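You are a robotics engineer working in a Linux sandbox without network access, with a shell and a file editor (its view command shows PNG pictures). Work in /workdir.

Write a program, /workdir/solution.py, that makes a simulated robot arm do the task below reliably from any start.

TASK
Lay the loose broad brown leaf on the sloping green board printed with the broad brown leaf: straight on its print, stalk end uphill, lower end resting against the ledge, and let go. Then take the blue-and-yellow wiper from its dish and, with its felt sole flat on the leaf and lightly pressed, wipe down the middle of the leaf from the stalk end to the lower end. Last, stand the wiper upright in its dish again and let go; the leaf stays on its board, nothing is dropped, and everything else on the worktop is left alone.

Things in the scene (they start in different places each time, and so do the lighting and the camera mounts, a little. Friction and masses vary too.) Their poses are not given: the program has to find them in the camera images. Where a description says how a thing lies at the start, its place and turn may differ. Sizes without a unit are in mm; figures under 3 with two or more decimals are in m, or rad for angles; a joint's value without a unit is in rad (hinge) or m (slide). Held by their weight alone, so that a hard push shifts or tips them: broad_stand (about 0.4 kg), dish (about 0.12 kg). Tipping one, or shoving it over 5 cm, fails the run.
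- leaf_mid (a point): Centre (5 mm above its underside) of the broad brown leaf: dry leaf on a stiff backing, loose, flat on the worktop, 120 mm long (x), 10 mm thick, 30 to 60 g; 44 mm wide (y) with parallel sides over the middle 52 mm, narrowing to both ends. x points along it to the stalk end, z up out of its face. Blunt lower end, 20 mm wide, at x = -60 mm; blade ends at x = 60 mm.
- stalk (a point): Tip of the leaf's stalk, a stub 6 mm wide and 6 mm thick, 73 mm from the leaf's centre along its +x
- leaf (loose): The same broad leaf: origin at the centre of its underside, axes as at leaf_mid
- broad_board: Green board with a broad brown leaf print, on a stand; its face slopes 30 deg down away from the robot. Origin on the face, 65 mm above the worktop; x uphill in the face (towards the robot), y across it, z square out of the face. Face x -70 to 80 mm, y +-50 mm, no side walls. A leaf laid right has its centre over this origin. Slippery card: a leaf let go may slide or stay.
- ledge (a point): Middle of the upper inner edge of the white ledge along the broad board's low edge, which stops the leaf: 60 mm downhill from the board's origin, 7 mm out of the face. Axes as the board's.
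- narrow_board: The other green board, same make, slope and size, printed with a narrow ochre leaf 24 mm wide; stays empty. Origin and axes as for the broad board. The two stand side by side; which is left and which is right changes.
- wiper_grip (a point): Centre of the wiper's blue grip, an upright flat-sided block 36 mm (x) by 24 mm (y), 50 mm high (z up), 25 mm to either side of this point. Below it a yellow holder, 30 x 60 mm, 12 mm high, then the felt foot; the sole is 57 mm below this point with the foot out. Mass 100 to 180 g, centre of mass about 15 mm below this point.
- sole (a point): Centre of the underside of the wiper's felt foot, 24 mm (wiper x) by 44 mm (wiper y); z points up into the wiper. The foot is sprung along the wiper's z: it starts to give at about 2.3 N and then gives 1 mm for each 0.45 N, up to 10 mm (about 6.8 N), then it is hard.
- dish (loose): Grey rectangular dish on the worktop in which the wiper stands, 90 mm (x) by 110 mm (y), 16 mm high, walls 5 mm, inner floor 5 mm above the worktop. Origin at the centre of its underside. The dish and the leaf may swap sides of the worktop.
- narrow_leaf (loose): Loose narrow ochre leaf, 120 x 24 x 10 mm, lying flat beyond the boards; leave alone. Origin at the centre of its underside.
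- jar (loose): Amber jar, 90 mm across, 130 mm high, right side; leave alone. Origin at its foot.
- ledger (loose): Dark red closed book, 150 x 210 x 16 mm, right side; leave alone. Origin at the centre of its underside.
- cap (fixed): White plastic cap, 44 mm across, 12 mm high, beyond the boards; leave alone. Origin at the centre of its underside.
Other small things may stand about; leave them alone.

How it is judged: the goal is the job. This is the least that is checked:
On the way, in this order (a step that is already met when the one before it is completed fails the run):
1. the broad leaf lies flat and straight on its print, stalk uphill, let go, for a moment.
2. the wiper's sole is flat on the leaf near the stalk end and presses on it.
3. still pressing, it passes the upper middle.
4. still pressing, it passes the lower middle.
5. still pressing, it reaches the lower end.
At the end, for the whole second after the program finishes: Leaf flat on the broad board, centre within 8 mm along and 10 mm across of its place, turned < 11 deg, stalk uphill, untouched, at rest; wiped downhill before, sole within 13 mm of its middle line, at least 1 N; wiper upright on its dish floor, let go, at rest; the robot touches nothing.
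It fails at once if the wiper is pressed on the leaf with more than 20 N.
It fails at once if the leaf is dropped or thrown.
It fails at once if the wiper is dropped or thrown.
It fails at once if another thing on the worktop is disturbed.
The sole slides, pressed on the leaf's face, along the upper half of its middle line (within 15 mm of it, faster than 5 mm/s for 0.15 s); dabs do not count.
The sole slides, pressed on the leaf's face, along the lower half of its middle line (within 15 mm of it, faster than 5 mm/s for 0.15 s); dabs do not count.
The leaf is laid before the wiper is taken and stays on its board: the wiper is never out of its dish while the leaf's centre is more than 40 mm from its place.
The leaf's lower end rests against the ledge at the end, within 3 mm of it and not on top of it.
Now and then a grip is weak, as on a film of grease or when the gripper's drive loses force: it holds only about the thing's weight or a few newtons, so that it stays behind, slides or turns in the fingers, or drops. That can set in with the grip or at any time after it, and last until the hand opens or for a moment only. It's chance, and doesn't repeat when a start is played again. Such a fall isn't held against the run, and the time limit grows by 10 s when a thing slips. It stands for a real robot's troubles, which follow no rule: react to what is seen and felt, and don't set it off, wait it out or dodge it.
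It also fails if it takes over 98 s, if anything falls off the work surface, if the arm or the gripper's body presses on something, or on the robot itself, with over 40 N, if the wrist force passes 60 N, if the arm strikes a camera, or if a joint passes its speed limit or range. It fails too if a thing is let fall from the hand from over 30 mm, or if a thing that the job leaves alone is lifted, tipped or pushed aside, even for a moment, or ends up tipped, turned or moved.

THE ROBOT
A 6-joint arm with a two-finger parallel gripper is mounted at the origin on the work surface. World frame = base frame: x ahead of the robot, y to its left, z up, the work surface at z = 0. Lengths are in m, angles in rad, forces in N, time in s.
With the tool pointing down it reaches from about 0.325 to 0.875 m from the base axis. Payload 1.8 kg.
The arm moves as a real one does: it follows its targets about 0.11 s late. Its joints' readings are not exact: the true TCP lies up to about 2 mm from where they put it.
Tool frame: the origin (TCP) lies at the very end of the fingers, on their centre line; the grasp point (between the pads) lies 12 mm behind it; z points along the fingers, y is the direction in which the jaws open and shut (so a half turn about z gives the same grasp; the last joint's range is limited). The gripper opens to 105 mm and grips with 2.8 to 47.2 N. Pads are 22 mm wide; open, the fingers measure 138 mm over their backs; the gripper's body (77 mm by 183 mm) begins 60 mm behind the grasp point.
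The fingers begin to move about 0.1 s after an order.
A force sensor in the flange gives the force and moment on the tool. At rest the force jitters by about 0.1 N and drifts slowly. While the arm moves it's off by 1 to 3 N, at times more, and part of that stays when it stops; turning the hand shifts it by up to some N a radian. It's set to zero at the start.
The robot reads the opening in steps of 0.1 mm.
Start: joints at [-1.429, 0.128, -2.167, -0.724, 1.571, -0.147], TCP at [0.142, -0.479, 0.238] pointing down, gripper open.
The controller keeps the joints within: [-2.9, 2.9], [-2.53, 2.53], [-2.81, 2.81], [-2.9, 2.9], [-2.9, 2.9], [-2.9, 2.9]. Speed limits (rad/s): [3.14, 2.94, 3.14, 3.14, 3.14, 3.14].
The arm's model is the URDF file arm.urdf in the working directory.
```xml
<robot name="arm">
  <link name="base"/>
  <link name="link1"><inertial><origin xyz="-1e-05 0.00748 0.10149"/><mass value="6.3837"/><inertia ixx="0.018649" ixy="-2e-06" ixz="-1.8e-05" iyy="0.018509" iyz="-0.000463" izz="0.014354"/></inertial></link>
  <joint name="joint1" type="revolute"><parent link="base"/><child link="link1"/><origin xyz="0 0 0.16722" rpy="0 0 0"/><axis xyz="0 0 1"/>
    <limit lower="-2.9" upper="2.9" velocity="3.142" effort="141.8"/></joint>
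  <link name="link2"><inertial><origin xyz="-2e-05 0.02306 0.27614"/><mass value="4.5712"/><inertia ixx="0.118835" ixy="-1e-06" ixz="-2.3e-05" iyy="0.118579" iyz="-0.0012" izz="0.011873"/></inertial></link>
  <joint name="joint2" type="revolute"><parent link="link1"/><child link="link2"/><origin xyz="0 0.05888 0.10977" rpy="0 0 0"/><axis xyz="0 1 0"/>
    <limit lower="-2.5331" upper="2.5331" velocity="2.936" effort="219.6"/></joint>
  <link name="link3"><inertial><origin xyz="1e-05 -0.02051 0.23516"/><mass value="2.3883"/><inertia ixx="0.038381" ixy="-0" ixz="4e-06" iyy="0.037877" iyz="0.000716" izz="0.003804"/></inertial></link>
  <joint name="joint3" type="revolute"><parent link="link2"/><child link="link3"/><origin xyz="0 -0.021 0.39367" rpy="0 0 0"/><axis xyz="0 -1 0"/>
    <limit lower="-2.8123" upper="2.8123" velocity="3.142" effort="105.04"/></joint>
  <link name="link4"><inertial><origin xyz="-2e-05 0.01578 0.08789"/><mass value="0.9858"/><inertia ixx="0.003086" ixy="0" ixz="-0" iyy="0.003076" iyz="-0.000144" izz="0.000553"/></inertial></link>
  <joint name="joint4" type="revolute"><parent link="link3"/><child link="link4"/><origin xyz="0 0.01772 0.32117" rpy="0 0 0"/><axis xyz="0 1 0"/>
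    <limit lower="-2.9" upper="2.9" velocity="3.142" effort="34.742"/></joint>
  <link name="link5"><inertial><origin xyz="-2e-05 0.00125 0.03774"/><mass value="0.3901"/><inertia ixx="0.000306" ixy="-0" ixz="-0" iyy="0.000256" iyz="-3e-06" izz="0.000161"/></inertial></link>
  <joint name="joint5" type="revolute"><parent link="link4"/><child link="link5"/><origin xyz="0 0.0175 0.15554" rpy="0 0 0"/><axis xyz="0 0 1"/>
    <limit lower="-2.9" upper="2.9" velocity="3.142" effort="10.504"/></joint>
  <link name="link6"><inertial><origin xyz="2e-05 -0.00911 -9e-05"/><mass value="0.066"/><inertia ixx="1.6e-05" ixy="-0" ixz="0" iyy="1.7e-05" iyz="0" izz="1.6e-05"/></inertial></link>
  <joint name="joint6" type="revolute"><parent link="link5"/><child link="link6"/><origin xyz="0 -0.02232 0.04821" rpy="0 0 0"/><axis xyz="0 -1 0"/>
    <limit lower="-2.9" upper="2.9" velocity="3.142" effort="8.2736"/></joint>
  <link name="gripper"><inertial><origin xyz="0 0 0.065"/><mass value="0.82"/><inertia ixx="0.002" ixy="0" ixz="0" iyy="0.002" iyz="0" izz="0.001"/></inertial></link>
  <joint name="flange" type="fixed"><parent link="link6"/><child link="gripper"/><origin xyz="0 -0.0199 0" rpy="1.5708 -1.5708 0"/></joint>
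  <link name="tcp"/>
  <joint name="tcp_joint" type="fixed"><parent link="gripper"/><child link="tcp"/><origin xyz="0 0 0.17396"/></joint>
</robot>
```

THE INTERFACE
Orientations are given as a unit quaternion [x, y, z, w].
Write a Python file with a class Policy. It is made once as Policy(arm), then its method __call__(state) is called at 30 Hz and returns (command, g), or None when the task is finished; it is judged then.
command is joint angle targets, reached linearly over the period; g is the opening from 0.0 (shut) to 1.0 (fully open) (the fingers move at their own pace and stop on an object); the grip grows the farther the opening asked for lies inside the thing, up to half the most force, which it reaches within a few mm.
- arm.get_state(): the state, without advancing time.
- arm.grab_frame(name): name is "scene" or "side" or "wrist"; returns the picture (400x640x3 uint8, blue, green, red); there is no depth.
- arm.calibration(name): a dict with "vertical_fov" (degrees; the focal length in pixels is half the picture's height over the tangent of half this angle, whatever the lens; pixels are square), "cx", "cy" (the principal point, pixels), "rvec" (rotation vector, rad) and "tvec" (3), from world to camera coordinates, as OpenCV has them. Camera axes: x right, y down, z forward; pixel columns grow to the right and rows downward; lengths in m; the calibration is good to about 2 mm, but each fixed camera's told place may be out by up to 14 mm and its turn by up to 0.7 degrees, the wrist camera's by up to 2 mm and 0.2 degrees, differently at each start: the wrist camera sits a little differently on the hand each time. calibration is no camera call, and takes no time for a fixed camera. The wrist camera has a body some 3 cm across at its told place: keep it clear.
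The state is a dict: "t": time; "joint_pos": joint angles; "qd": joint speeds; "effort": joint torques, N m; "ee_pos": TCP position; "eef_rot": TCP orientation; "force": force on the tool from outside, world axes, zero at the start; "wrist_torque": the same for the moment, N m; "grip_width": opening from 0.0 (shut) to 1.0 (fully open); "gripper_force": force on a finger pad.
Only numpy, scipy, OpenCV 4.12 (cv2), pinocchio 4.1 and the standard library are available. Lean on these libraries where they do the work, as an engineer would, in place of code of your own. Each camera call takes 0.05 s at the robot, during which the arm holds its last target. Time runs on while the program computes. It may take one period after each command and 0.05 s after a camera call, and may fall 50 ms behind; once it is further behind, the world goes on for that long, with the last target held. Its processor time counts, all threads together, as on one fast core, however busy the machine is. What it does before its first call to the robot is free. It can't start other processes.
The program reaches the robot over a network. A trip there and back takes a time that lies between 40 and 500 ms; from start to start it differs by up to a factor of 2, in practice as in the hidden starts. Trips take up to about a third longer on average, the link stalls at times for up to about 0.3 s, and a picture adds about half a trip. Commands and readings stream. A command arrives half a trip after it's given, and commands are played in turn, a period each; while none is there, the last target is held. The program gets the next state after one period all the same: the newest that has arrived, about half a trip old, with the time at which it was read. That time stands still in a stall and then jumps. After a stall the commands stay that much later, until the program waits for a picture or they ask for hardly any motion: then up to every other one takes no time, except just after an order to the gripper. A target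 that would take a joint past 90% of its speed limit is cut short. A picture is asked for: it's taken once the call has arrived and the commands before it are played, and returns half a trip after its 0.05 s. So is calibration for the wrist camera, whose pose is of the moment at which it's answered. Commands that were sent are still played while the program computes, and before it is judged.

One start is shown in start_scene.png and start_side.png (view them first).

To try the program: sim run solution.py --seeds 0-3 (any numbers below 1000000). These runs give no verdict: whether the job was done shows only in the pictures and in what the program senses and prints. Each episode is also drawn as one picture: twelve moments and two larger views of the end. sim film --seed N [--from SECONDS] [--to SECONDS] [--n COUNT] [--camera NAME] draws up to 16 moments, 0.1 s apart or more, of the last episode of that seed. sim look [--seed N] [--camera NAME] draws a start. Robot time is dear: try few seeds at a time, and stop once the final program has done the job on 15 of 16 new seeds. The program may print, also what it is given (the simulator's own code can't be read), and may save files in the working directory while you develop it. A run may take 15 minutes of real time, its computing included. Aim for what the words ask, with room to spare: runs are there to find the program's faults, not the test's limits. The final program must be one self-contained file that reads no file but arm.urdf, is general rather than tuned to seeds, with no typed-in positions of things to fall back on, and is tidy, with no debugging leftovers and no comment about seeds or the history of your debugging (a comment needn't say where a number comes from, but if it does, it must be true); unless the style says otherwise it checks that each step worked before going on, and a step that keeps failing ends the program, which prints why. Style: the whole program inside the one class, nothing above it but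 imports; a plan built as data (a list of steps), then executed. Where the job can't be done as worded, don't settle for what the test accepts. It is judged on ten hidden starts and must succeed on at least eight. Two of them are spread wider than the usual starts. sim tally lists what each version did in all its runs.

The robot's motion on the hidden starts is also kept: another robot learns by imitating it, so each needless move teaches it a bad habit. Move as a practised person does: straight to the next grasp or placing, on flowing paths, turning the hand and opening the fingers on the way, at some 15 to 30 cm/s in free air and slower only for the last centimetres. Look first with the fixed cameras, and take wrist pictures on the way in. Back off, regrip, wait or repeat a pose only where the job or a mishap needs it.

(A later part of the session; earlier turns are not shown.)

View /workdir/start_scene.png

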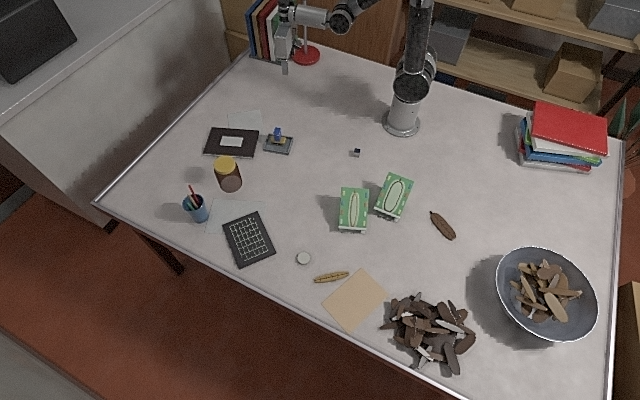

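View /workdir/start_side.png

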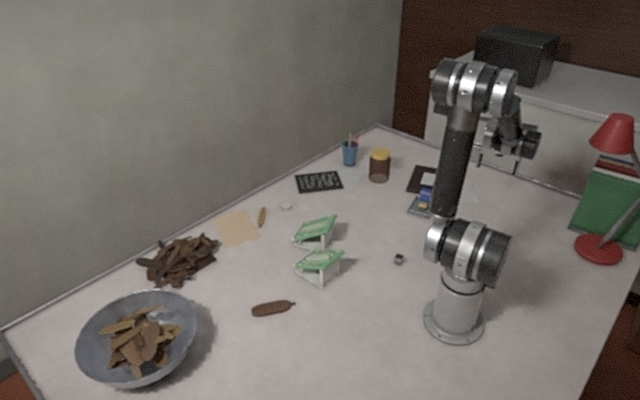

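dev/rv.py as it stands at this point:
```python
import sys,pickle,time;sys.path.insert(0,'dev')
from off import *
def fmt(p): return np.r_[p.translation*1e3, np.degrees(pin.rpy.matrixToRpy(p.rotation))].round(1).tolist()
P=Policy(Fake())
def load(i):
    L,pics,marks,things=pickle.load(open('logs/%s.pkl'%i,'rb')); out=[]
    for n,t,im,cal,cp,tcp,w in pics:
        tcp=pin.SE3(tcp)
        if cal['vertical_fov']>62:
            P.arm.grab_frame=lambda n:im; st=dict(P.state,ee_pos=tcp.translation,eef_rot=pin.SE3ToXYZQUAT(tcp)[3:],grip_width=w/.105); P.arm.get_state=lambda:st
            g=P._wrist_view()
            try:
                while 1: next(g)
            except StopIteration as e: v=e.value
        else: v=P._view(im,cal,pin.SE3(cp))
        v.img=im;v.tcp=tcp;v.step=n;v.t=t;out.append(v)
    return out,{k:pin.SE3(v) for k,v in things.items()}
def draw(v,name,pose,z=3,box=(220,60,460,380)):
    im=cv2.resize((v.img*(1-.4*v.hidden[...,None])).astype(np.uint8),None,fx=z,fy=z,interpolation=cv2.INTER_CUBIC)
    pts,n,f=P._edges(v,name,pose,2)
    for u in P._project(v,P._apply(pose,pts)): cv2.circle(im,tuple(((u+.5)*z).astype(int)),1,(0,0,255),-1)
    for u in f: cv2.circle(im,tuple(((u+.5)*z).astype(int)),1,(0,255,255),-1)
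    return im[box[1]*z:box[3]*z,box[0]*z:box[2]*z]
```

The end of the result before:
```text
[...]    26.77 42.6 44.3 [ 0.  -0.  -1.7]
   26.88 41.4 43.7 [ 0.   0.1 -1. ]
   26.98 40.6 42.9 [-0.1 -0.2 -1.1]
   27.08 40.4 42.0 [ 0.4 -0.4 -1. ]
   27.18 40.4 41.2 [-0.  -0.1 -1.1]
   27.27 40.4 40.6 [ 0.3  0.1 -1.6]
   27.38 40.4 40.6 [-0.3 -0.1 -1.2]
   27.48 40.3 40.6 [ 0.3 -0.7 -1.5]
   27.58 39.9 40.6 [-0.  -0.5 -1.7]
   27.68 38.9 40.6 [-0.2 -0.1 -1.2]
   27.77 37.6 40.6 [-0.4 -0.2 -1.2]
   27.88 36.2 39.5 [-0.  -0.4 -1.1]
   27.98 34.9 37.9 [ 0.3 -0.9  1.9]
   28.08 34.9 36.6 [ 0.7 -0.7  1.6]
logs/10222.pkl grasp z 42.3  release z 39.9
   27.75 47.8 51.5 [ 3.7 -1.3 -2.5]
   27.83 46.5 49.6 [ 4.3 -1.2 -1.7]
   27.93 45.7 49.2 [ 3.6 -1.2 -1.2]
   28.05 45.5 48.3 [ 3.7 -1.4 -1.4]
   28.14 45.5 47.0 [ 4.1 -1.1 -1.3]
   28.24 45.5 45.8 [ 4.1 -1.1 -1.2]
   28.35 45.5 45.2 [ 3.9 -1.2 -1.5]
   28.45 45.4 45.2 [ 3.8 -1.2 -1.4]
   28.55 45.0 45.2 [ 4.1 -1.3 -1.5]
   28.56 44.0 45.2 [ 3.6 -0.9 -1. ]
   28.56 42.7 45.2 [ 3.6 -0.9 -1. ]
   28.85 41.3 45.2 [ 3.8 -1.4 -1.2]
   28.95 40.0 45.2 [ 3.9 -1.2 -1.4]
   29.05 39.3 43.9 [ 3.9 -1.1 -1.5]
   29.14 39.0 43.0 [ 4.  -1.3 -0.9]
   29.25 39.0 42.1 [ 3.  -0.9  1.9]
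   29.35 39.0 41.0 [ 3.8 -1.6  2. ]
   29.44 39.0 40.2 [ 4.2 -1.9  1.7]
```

```bash
cd /workdir && sim tally | tail -4
```

```text
version 12, dev/logged.py: 1 runs, on seeds 105; peak wrist force 9 N, highest fall 8 mm, largest shift of a thing to be left alone 0 mm
version 13, dev/logged.py: 1 runs, on seeds 104; peak wrist force 10 N, highest fall 62 mm, largest shift of a thing to be left alone 0 mm
version 14, solution.py as it stands: 4 runs, on seeds 200-203; peak wrist force 14 N, highest fall 0 mm, largest shift of a thing to be left alone 0 mm
version 15, dev/logged.py: 2 runs, on seeds 200,203; peak wrist force 16 N, highest fall 0 mm, largest shift of a thing to be left alone 0 mm
```

```bash
cd /workdir && sim run solution.py --seeds 204-209
```

```text
seed 204: ran (31.37 s, 0.67 s of it while the program computed)
  peaks (forces smoothed over 0.04 s; joint_speed as a share of its limit): {'wrist_N': 3.61, 'joint_speed': 0.33}
  printed:
    29.6 s: done.
seed 205: ran (30.05 s, 0.66 s of it while the program computed)
  peaks (forces smoothed over 0.04 s; joint_speed as a share of its limit): {'wrist_N': 3.54, 'joint_speed': 0.47}
  printed:
    28.4 s: done.
seed 206: ran (33.98 s, 0.65 s of it while the program computed)
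  peaks (forces smoothed over 0.04 s; joint_speed as a share of its limit): {'wrist_N': 8.22, 'joint_speed': 0.54}
  printed:
    32.2 s: done.
seed 207: ran (35.03 s, 0.91 s of it while the program computed)
  peaks (forces smoothed over 0.04 s; joint_speed as a share of its limit): {'wrist_N': 3.62, 'joint_speed': 0.54}
  printed:
    5.9 s: 'lay leaf' failed: the leaf slipped from the fingers
    33.1 s: done.
seed 208: ran (27.67 s, 0.62 s of it while the program computed)
  peaks (forces smoothed over 0.04 s; joint_speed as a share of its limit): {'wrist_N': 11.26, 'joint_speed': 0.53}
  printed:
    26.0 s: done.
seed 209: ran (29.07 s, 0.55 s of it while the program computed)
  peaks (forces smoothed over 0.04 s; joint_speed as a share of its limit): {'wrist_N': 4.11, 'joint_speed': 0.24}
  printed:
    27.2 s: done.
seed 204 drawn, picture: /workdir/pics/film_35_204.png
seed 205 drawn, picture: /workdir/pics/film_35_205.png
seed 206 drawn, picture: /workdir/pics/film_35_206.png
seed 207 drawn, picture: /workdir/pics/film_35_207.png
seed 208 drawn, picture: /workdir/pics/film_35_208.png
seed 209 drawn, picture: /workdir/pics/film_35_209.png
6 run
```

```bash
cd /workdir && cat > dev/chk.py <<'E'
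import sys,subprocess,cv2,numpy as np,glob,os
rows=[]
for a in sys.argv[1:]:
    s,T=a.split(':');T=float(T)
    o=subprocess.run(f'sim film --seed {s} --from {T-11.4:.1f} --to {T-5.1:.1f} --n 8 --camera wrist',shell=True,capture_output=True,text=True).stdout
    im=cv2.imread(o.split()[-1]);f=cv2.imread(max(glob.glob(f'pics/film_*_{s}.png'),key=os.path.getmtime))
    t=[im[r*225:(r+1)*225,c*300+60:(c+1)*300-50] for r in range(2) for c in range(4)]
    e=cv2.resize(f[675:,:600],(300,225))[:,50:250];sc=cv2.resize(f[450+70:450+190,900+80:900+240],(300,225),interpolation=cv2.INTER_CUBIC)[:,25:275]
    r=np.hstack(t+[e,sc]);cv2.putText(r,s,(3,20),0,.7,(0,255,255),2);rows.append(r)
cv2.imwrite('dev/c.png',np.vstack(rows))
E
python dev/chk.py 201:31.9 202:31.5 204:31.4 205:30 206:34 207:35 208:27.7 209:29.1; sim film --seed 207 --from 4 --to 11.5 --n 16 --camera wrist
```

View /workdir/dev/c.png

```text
picture: /workdir/pics/part_14_207.png
```

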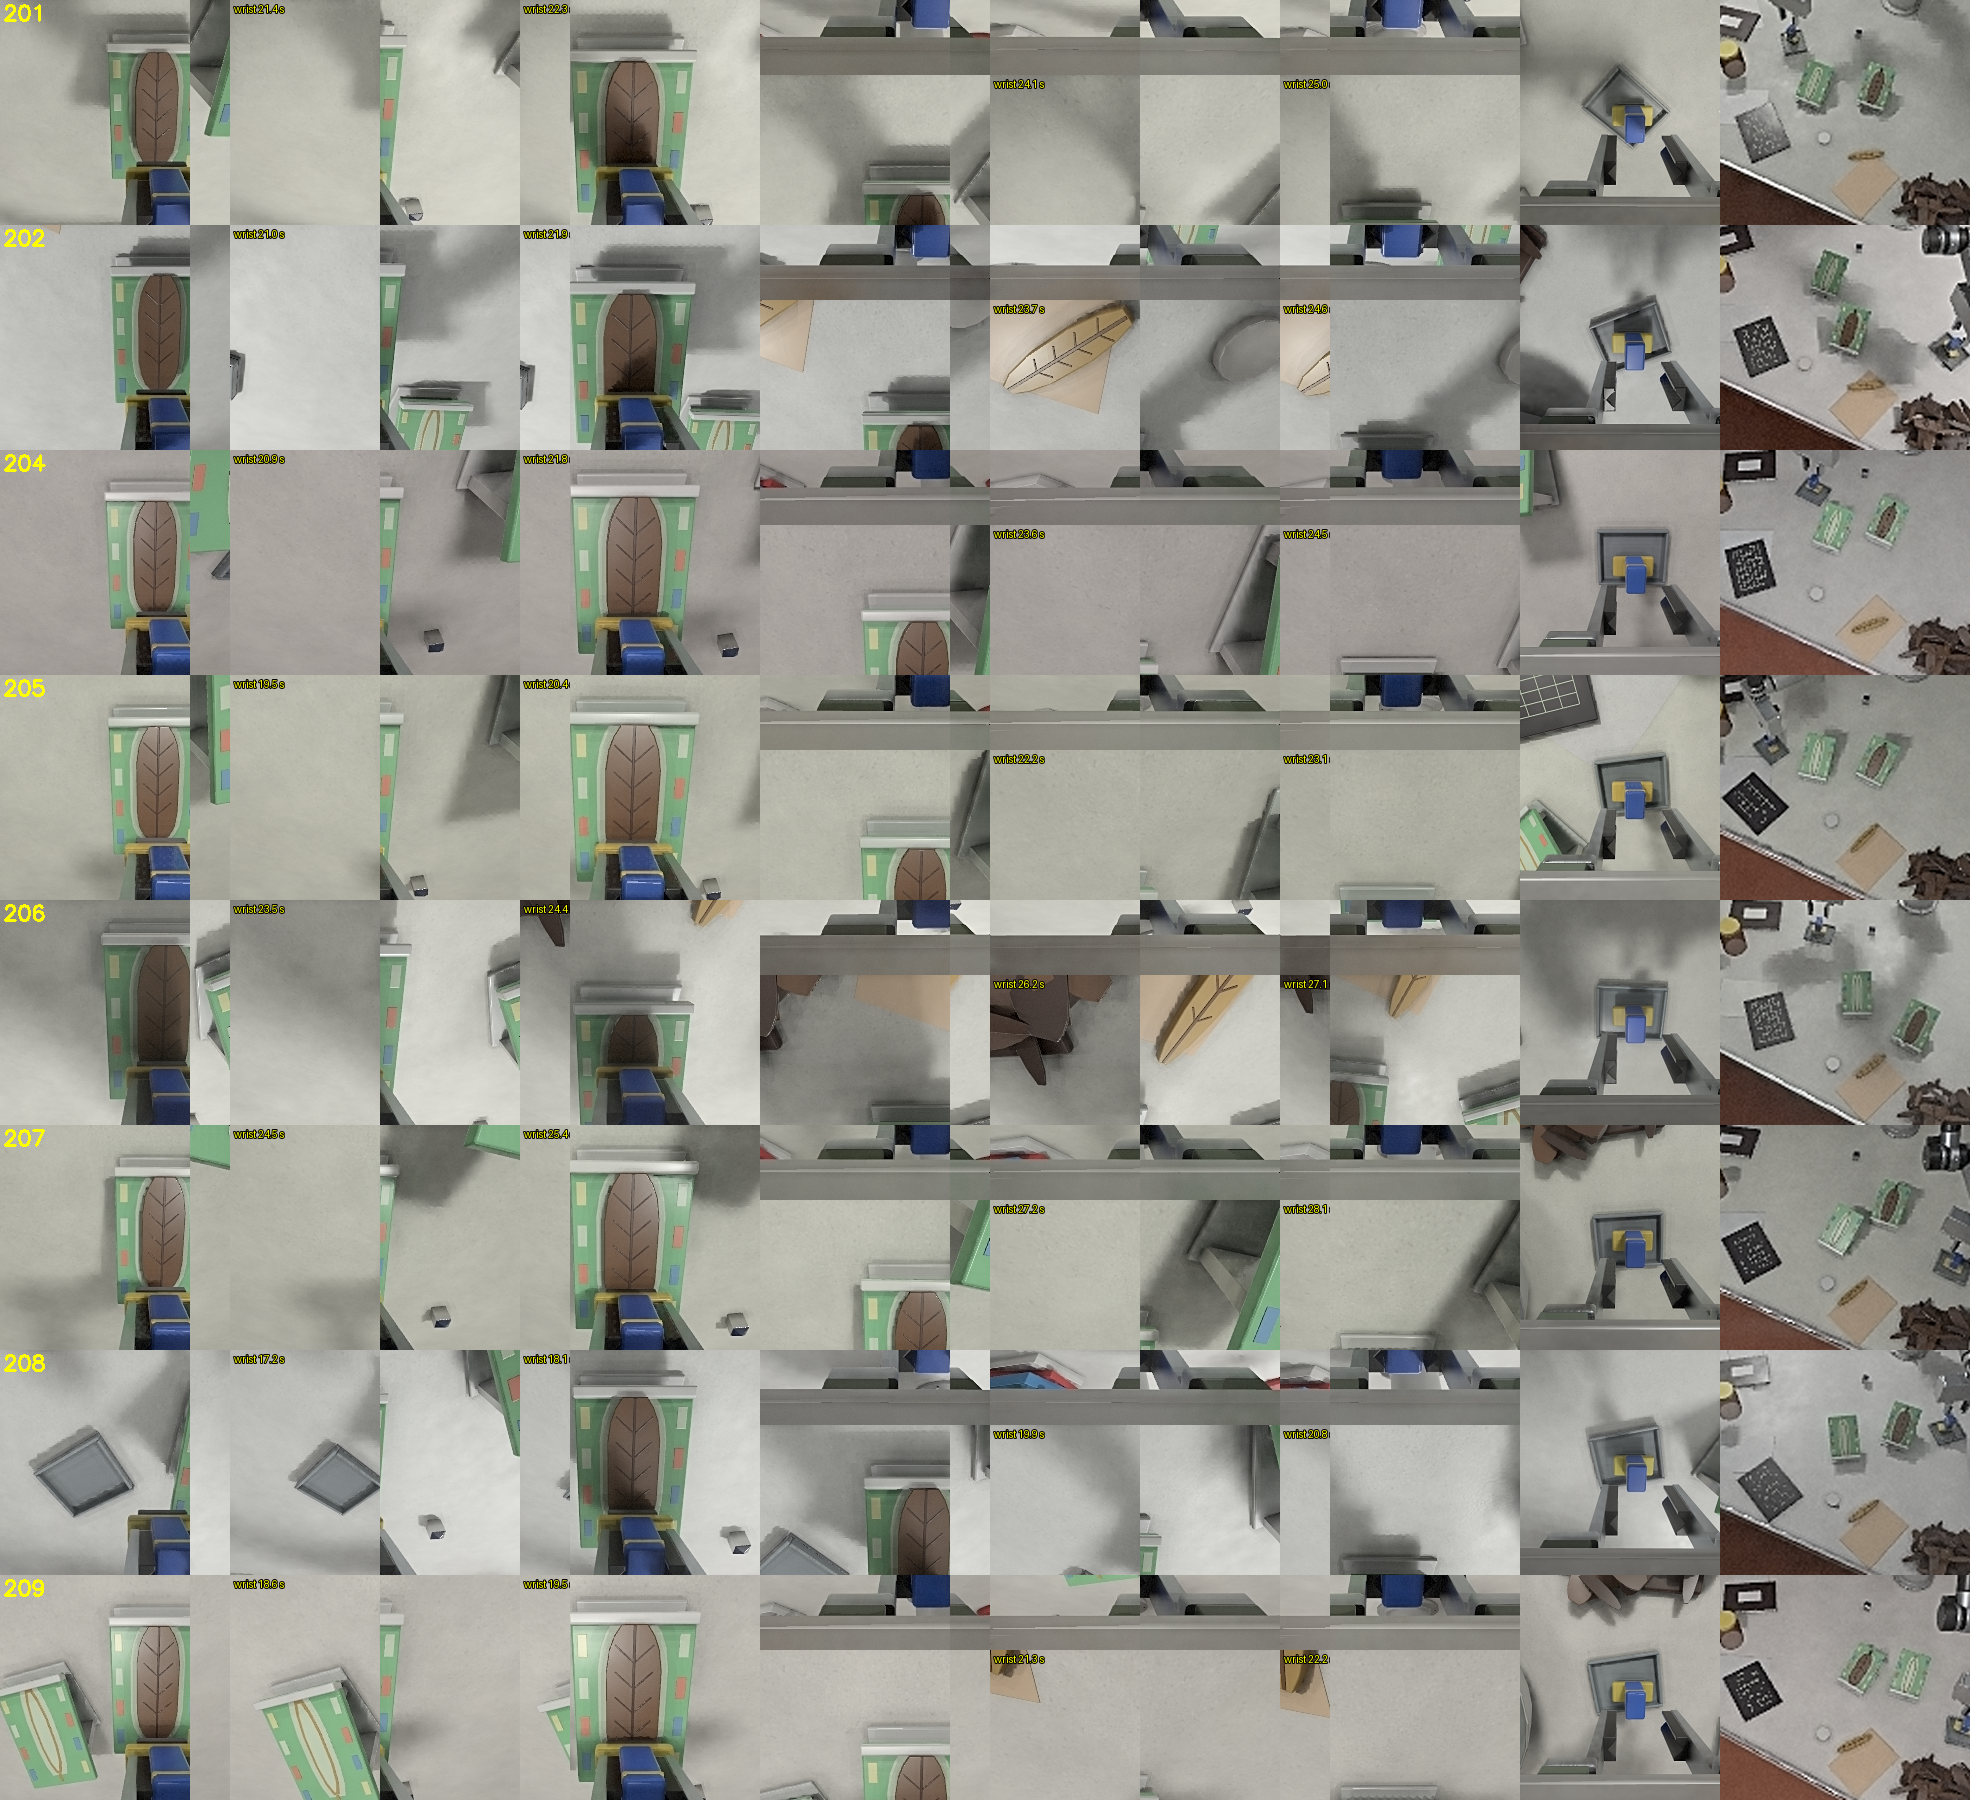

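View /workdir/pics/part_14_207.png

```bash
cd /workdir && sed -i 's/t=\[im.*/t=[im[r*300:r*300+225,c*400+110:c*400+300] for r in range(3) for c in range(3)][:8]/' dev/chk.py; sim run solution.py --seeds 210-215
```

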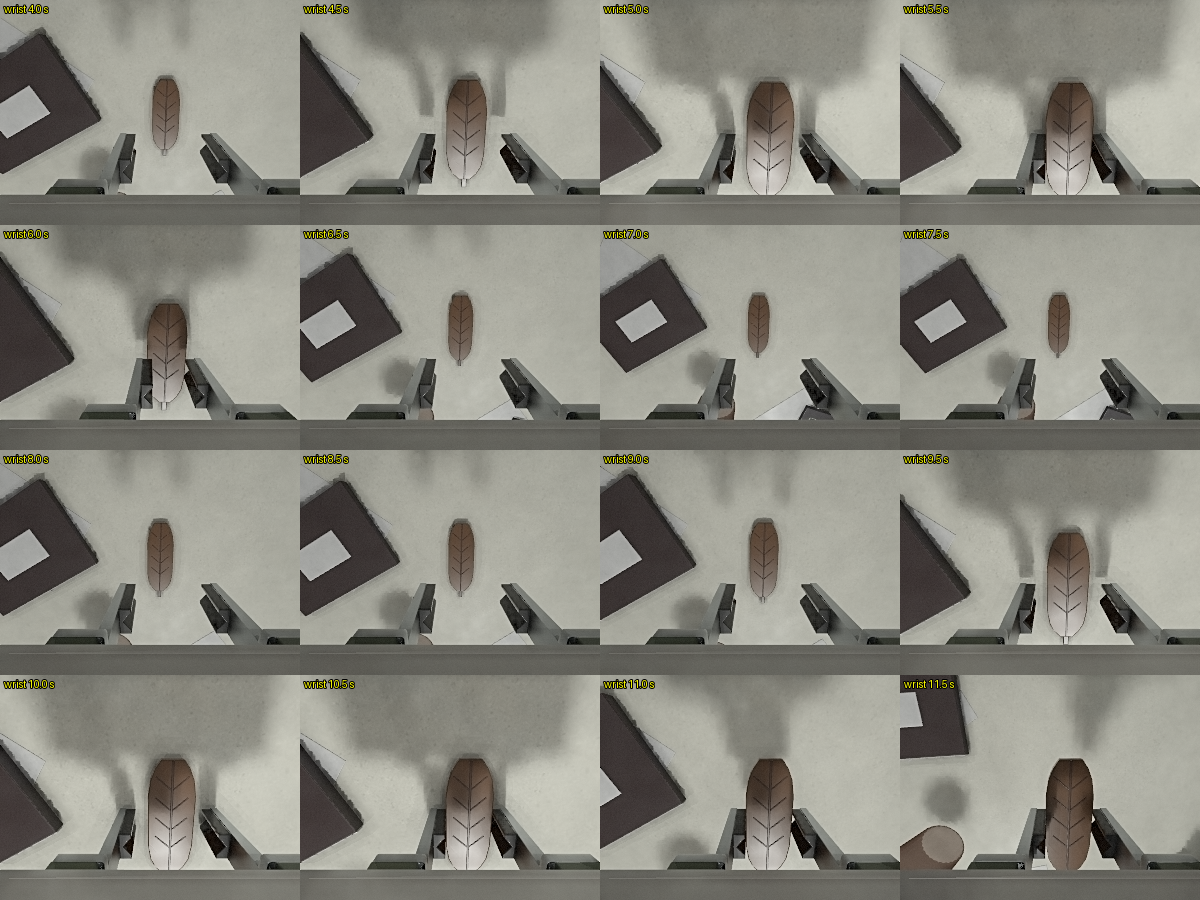

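```text
seed 210: ran (28.34 s, 0.63 s of it while the program computed)
  peaks (forces smoothed over 0.04 s; joint_speed as a share of its limit): {'wrist_N': 14.56, 'joint_speed': 0.43}
  printed:
    26.7 s: done.
seed 211: ran (28.07 s, 0.6 s of it while the program computed)
  peaks (forces smoothed over 0.04 s; joint_speed as a share of its limit): {'wrist_N': 8.81, 'joint_speed': 0.51}
  printed:
    26.3 s: done.
seed 212: ran (30.98 s, 0.6 s of it while the program computed)
  peaks (forces smoothed over 0.04 s; joint_speed as a share of its limit): {'wrist_N': 5.52, 'joint_speed': 0.42}
  printed:
    29.3 s: done.
seed 213: ran (29.82 s, 0.61 s of it while the program computed)
  peaks (forces smoothed over 0.04 s; joint_speed as a share of its limit): {'wrist_N': 3.98, 'joint_speed': 0.52}
  printed:
    28.1 s: done.
seed 214: ran (31.6 s, 0.56 s of it while the program computed)
  peaks (forces smoothed over 0.04 s; joint_speed as a share of its limit): {'wrist_N': 12.35, 'joint_speed': 0.54}
  printed:
    29.8 s: done.
seed 215: ran (33.24 s, 0.52 s of it while the program computed)
  peaks (forces smoothed over 0.04 s; joint_speed as a share of its limit): {'wrist_N': 8.23, 'joint_speed': 0.54}
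  printed:
    31.4 s: done.
seed 210 drawn, picture: /workdir/pics/film_41_210.png
seed 211 drawn, picture: /workdir/pics/film_41_211.png
seed 212 drawn, picture: /workdir/pics/film_41_212.png
seed 213 drawn, picture: /workdir/pics/film_41_213.png
seed 214 drawn, picture: /workdir/pics/film_41_214.png
seed 215 drawn, picture: /workdir/pics/film_41_215.png
6 run
```

```bash
cd /workdir && python dev/chk.py 203:32.6 210:28.3 211:28.1 212:31 213:29.8 214:31.6 215:33.2; sim tally | tail -3; cmp solution.py dev/v27.py
```

View /workdir/dev/c.png

```text
version 13, dev/logged.py: 1 runs, on seeds 104; peak wrist force 10 N, highest fall 62 mm, largest shift of a thing to be left alone 0 mm
version 14, solution.py as it stands: 16 runs, on seeds 200-215; peak wrist force 15 N, highest fall 0 mm, largest shift of a thing to be left alone 0 mm
version 15, dev/logged.py: 2 runs, on seeds 200,203; peak wrist force 16 N, highest fall 0 mm, largest shift of a thing to be left alone 0 mm
```

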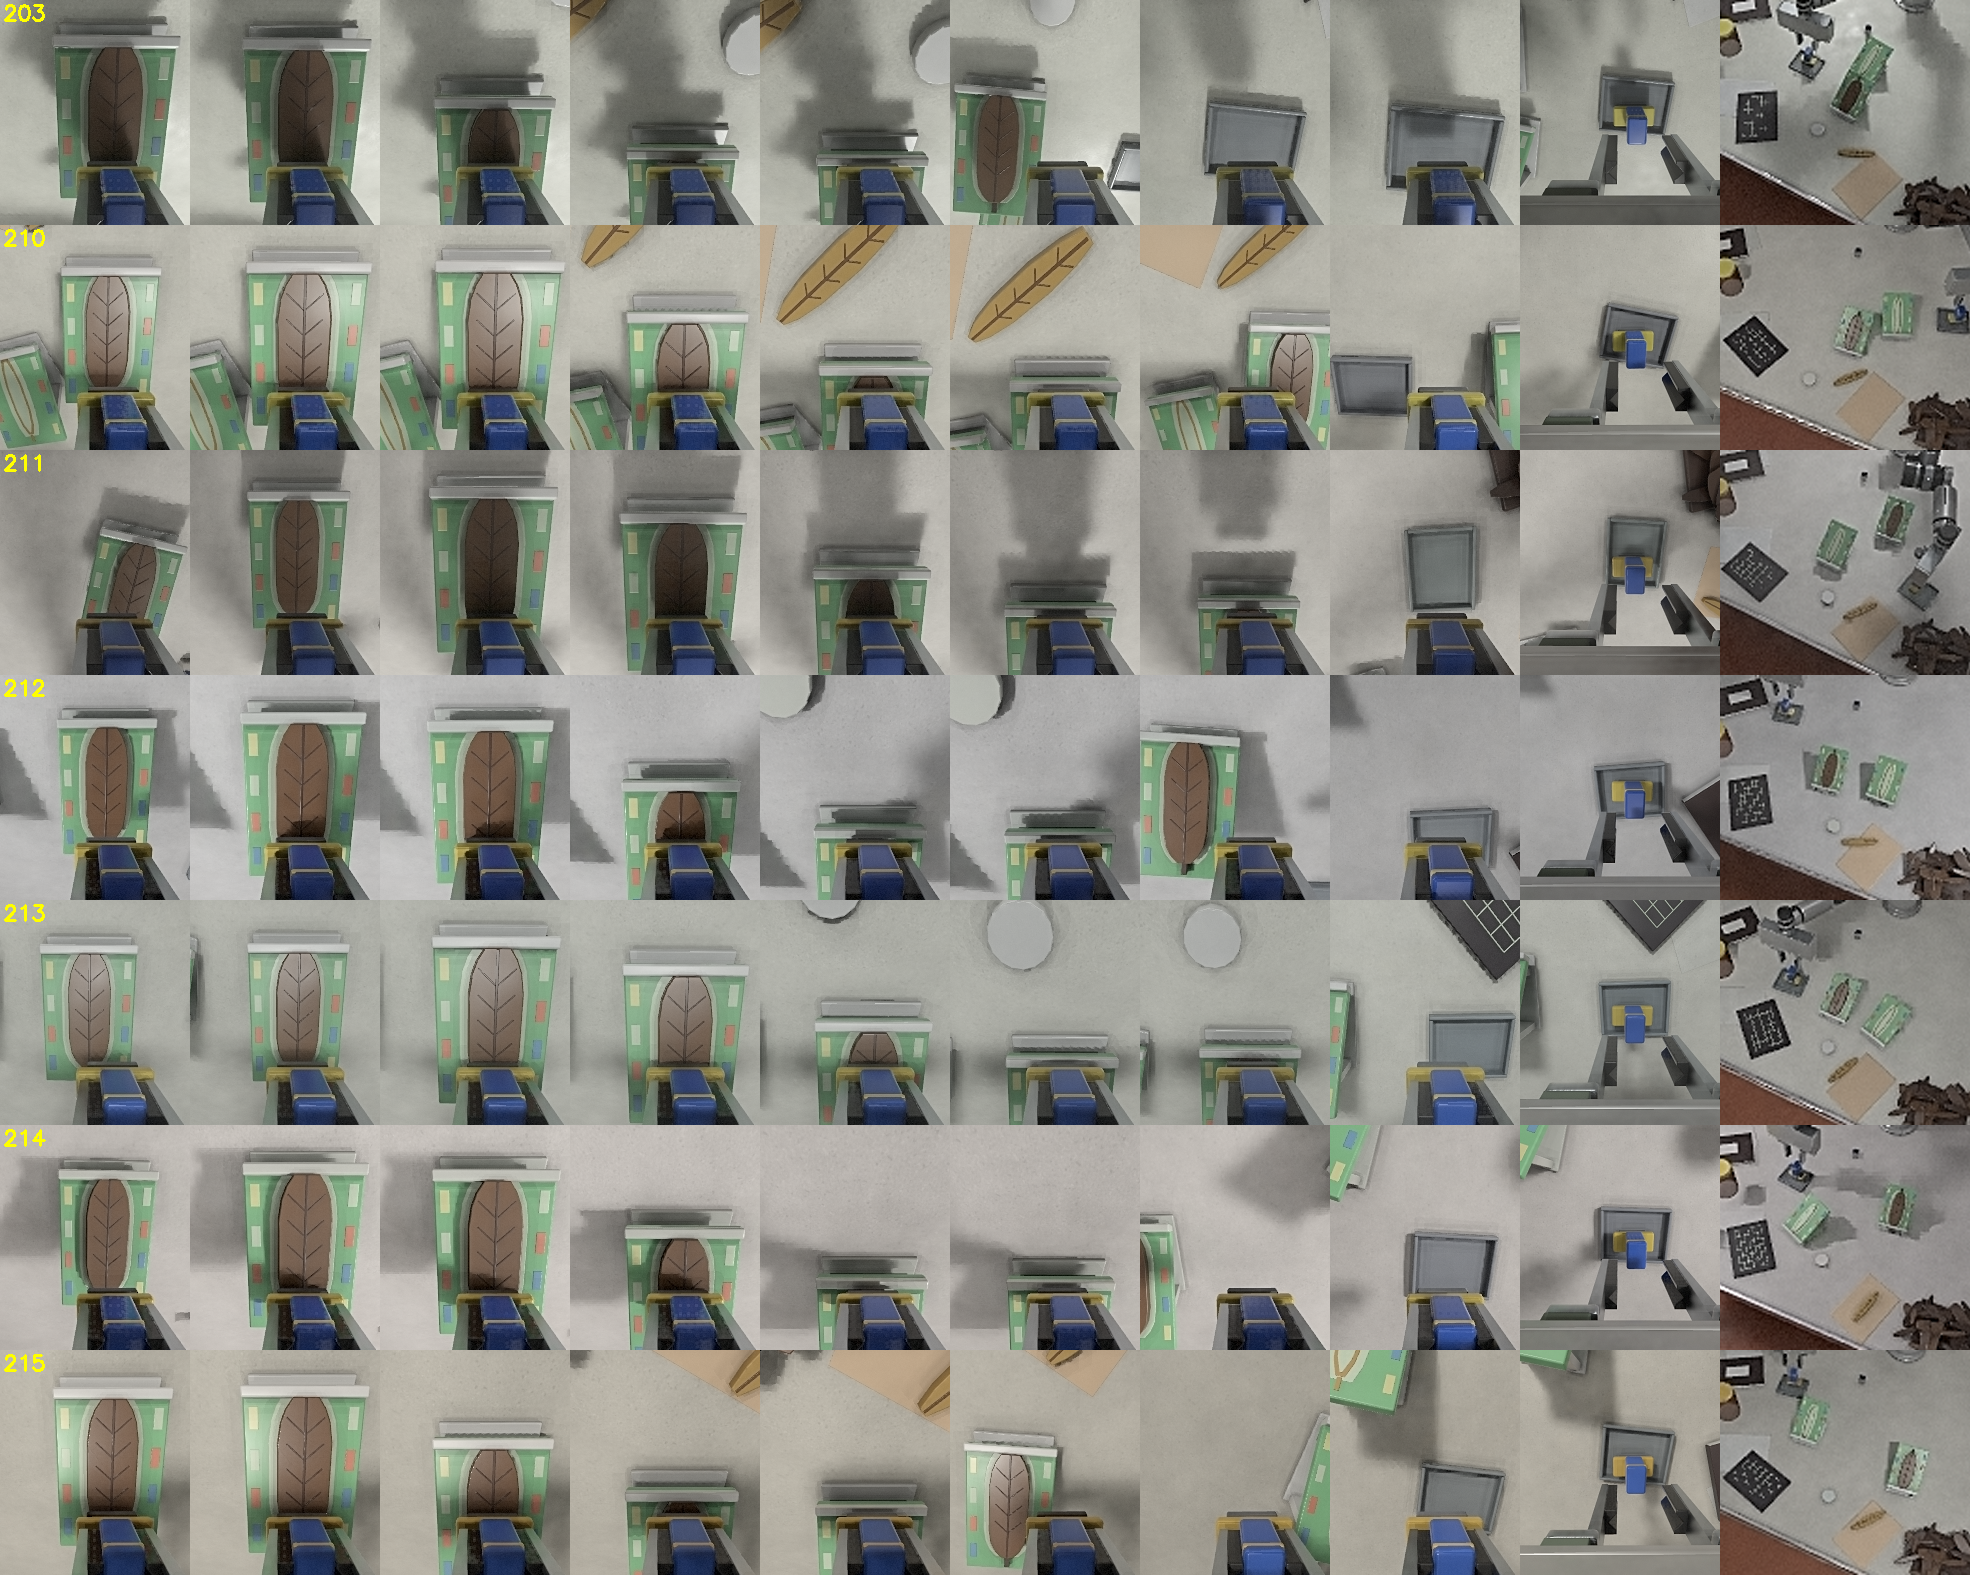

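View /workdir/pics/film_27_203.png

```bash
cd /workdir && python - <<'E'
import sys;sys.path.insert(0,'dev')
from rv import *
V,T=load(41548)
v=[v for v in V if v.step=='take leaf'][1]
l=P._search(v,'leaf',[P._pose(yaw=y) for y in np.arange(8)*np.pi/8],v.tcp.translation,0.12,blobs=2,keep=1)[0][1]
for p in (l,l*P._pose(yaw=np.pi)):
    r=P._stalk_forward([v],p); print('stalk towards image bottom:',(r.rotation[:,0]@v.pose.rotation[:,1])>0)
E
grep -nE "seed|debug|TODO|open\(|pickle" solution.py; grep -n "print(" solution.py; head -12 solution.py; grep -cE "^(class|def|[A-Za-z_]+ *=)" solution.py
```

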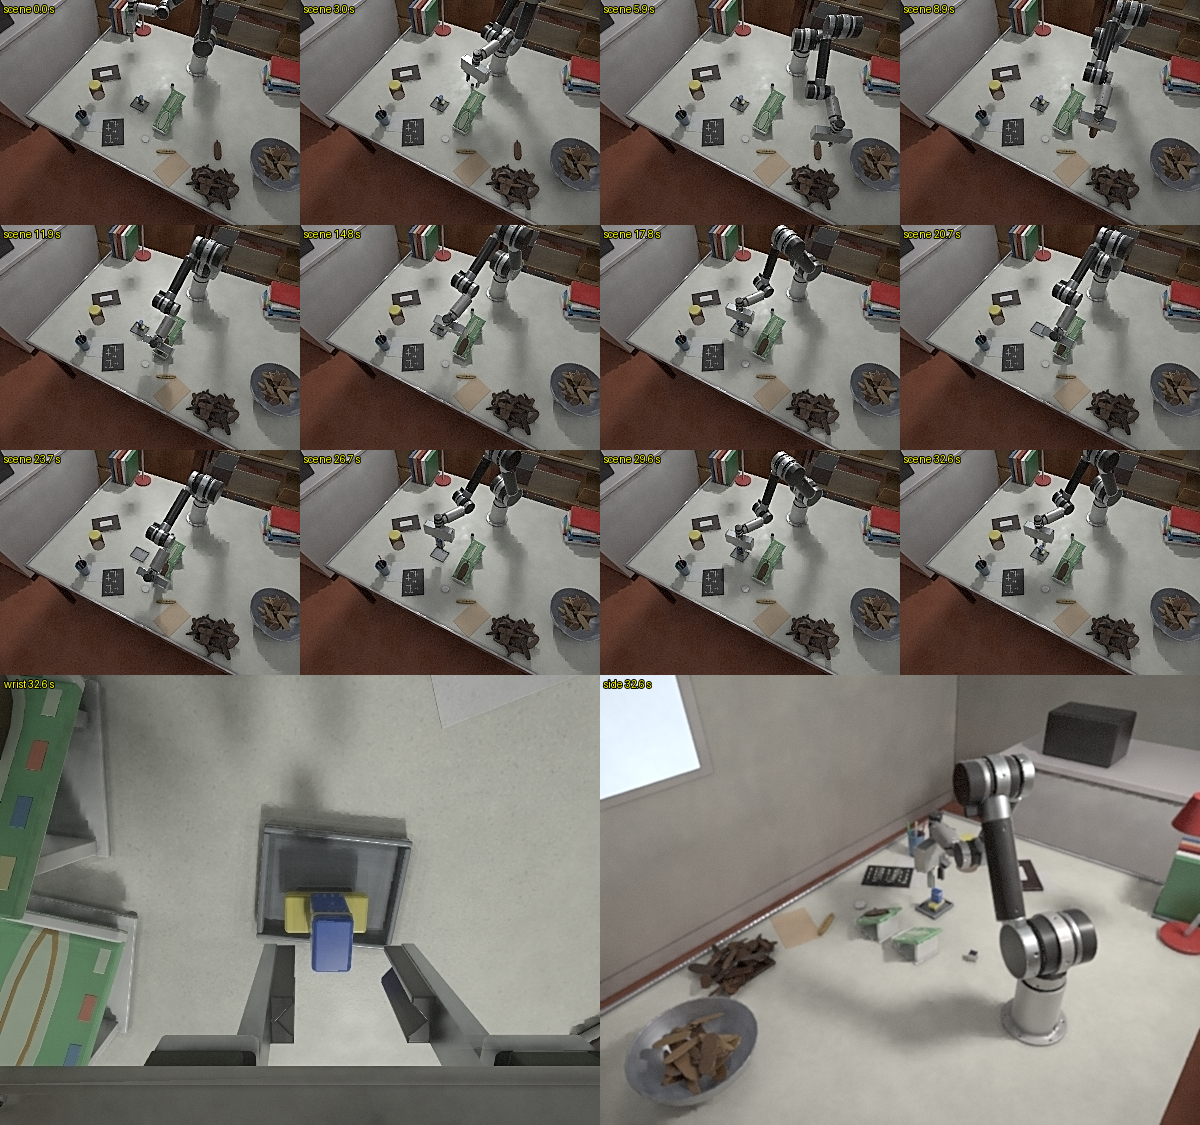

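```text
stalk towards image bottom: True
stalk towards image bottom: True
633:        seed = np.r_[np.arctan2(pose.translation[1], pose.translation[0]), self.home_joints[1:]]
634:        joints = self._solve(np.r_[pose.translation, self._lean(pose), 0], seed)
139:                print(f"{self.state['t']:.1f} s: '{name}' failed: {failure}")
141:                    print(f"Giving up at '{name}'.")
144:        print(f"{self.state['t']:.1f} s: done.")
import itertools
from collections import Counter, deque
from types import SimpleNamespace

import cv2
import numpy as np
import pinocchio as pin
from scipy import ndimage, optimize, spatial


class Policy:
    """Lays the broad leaf on its board, wipes it down and puts the wiper back.
1
```

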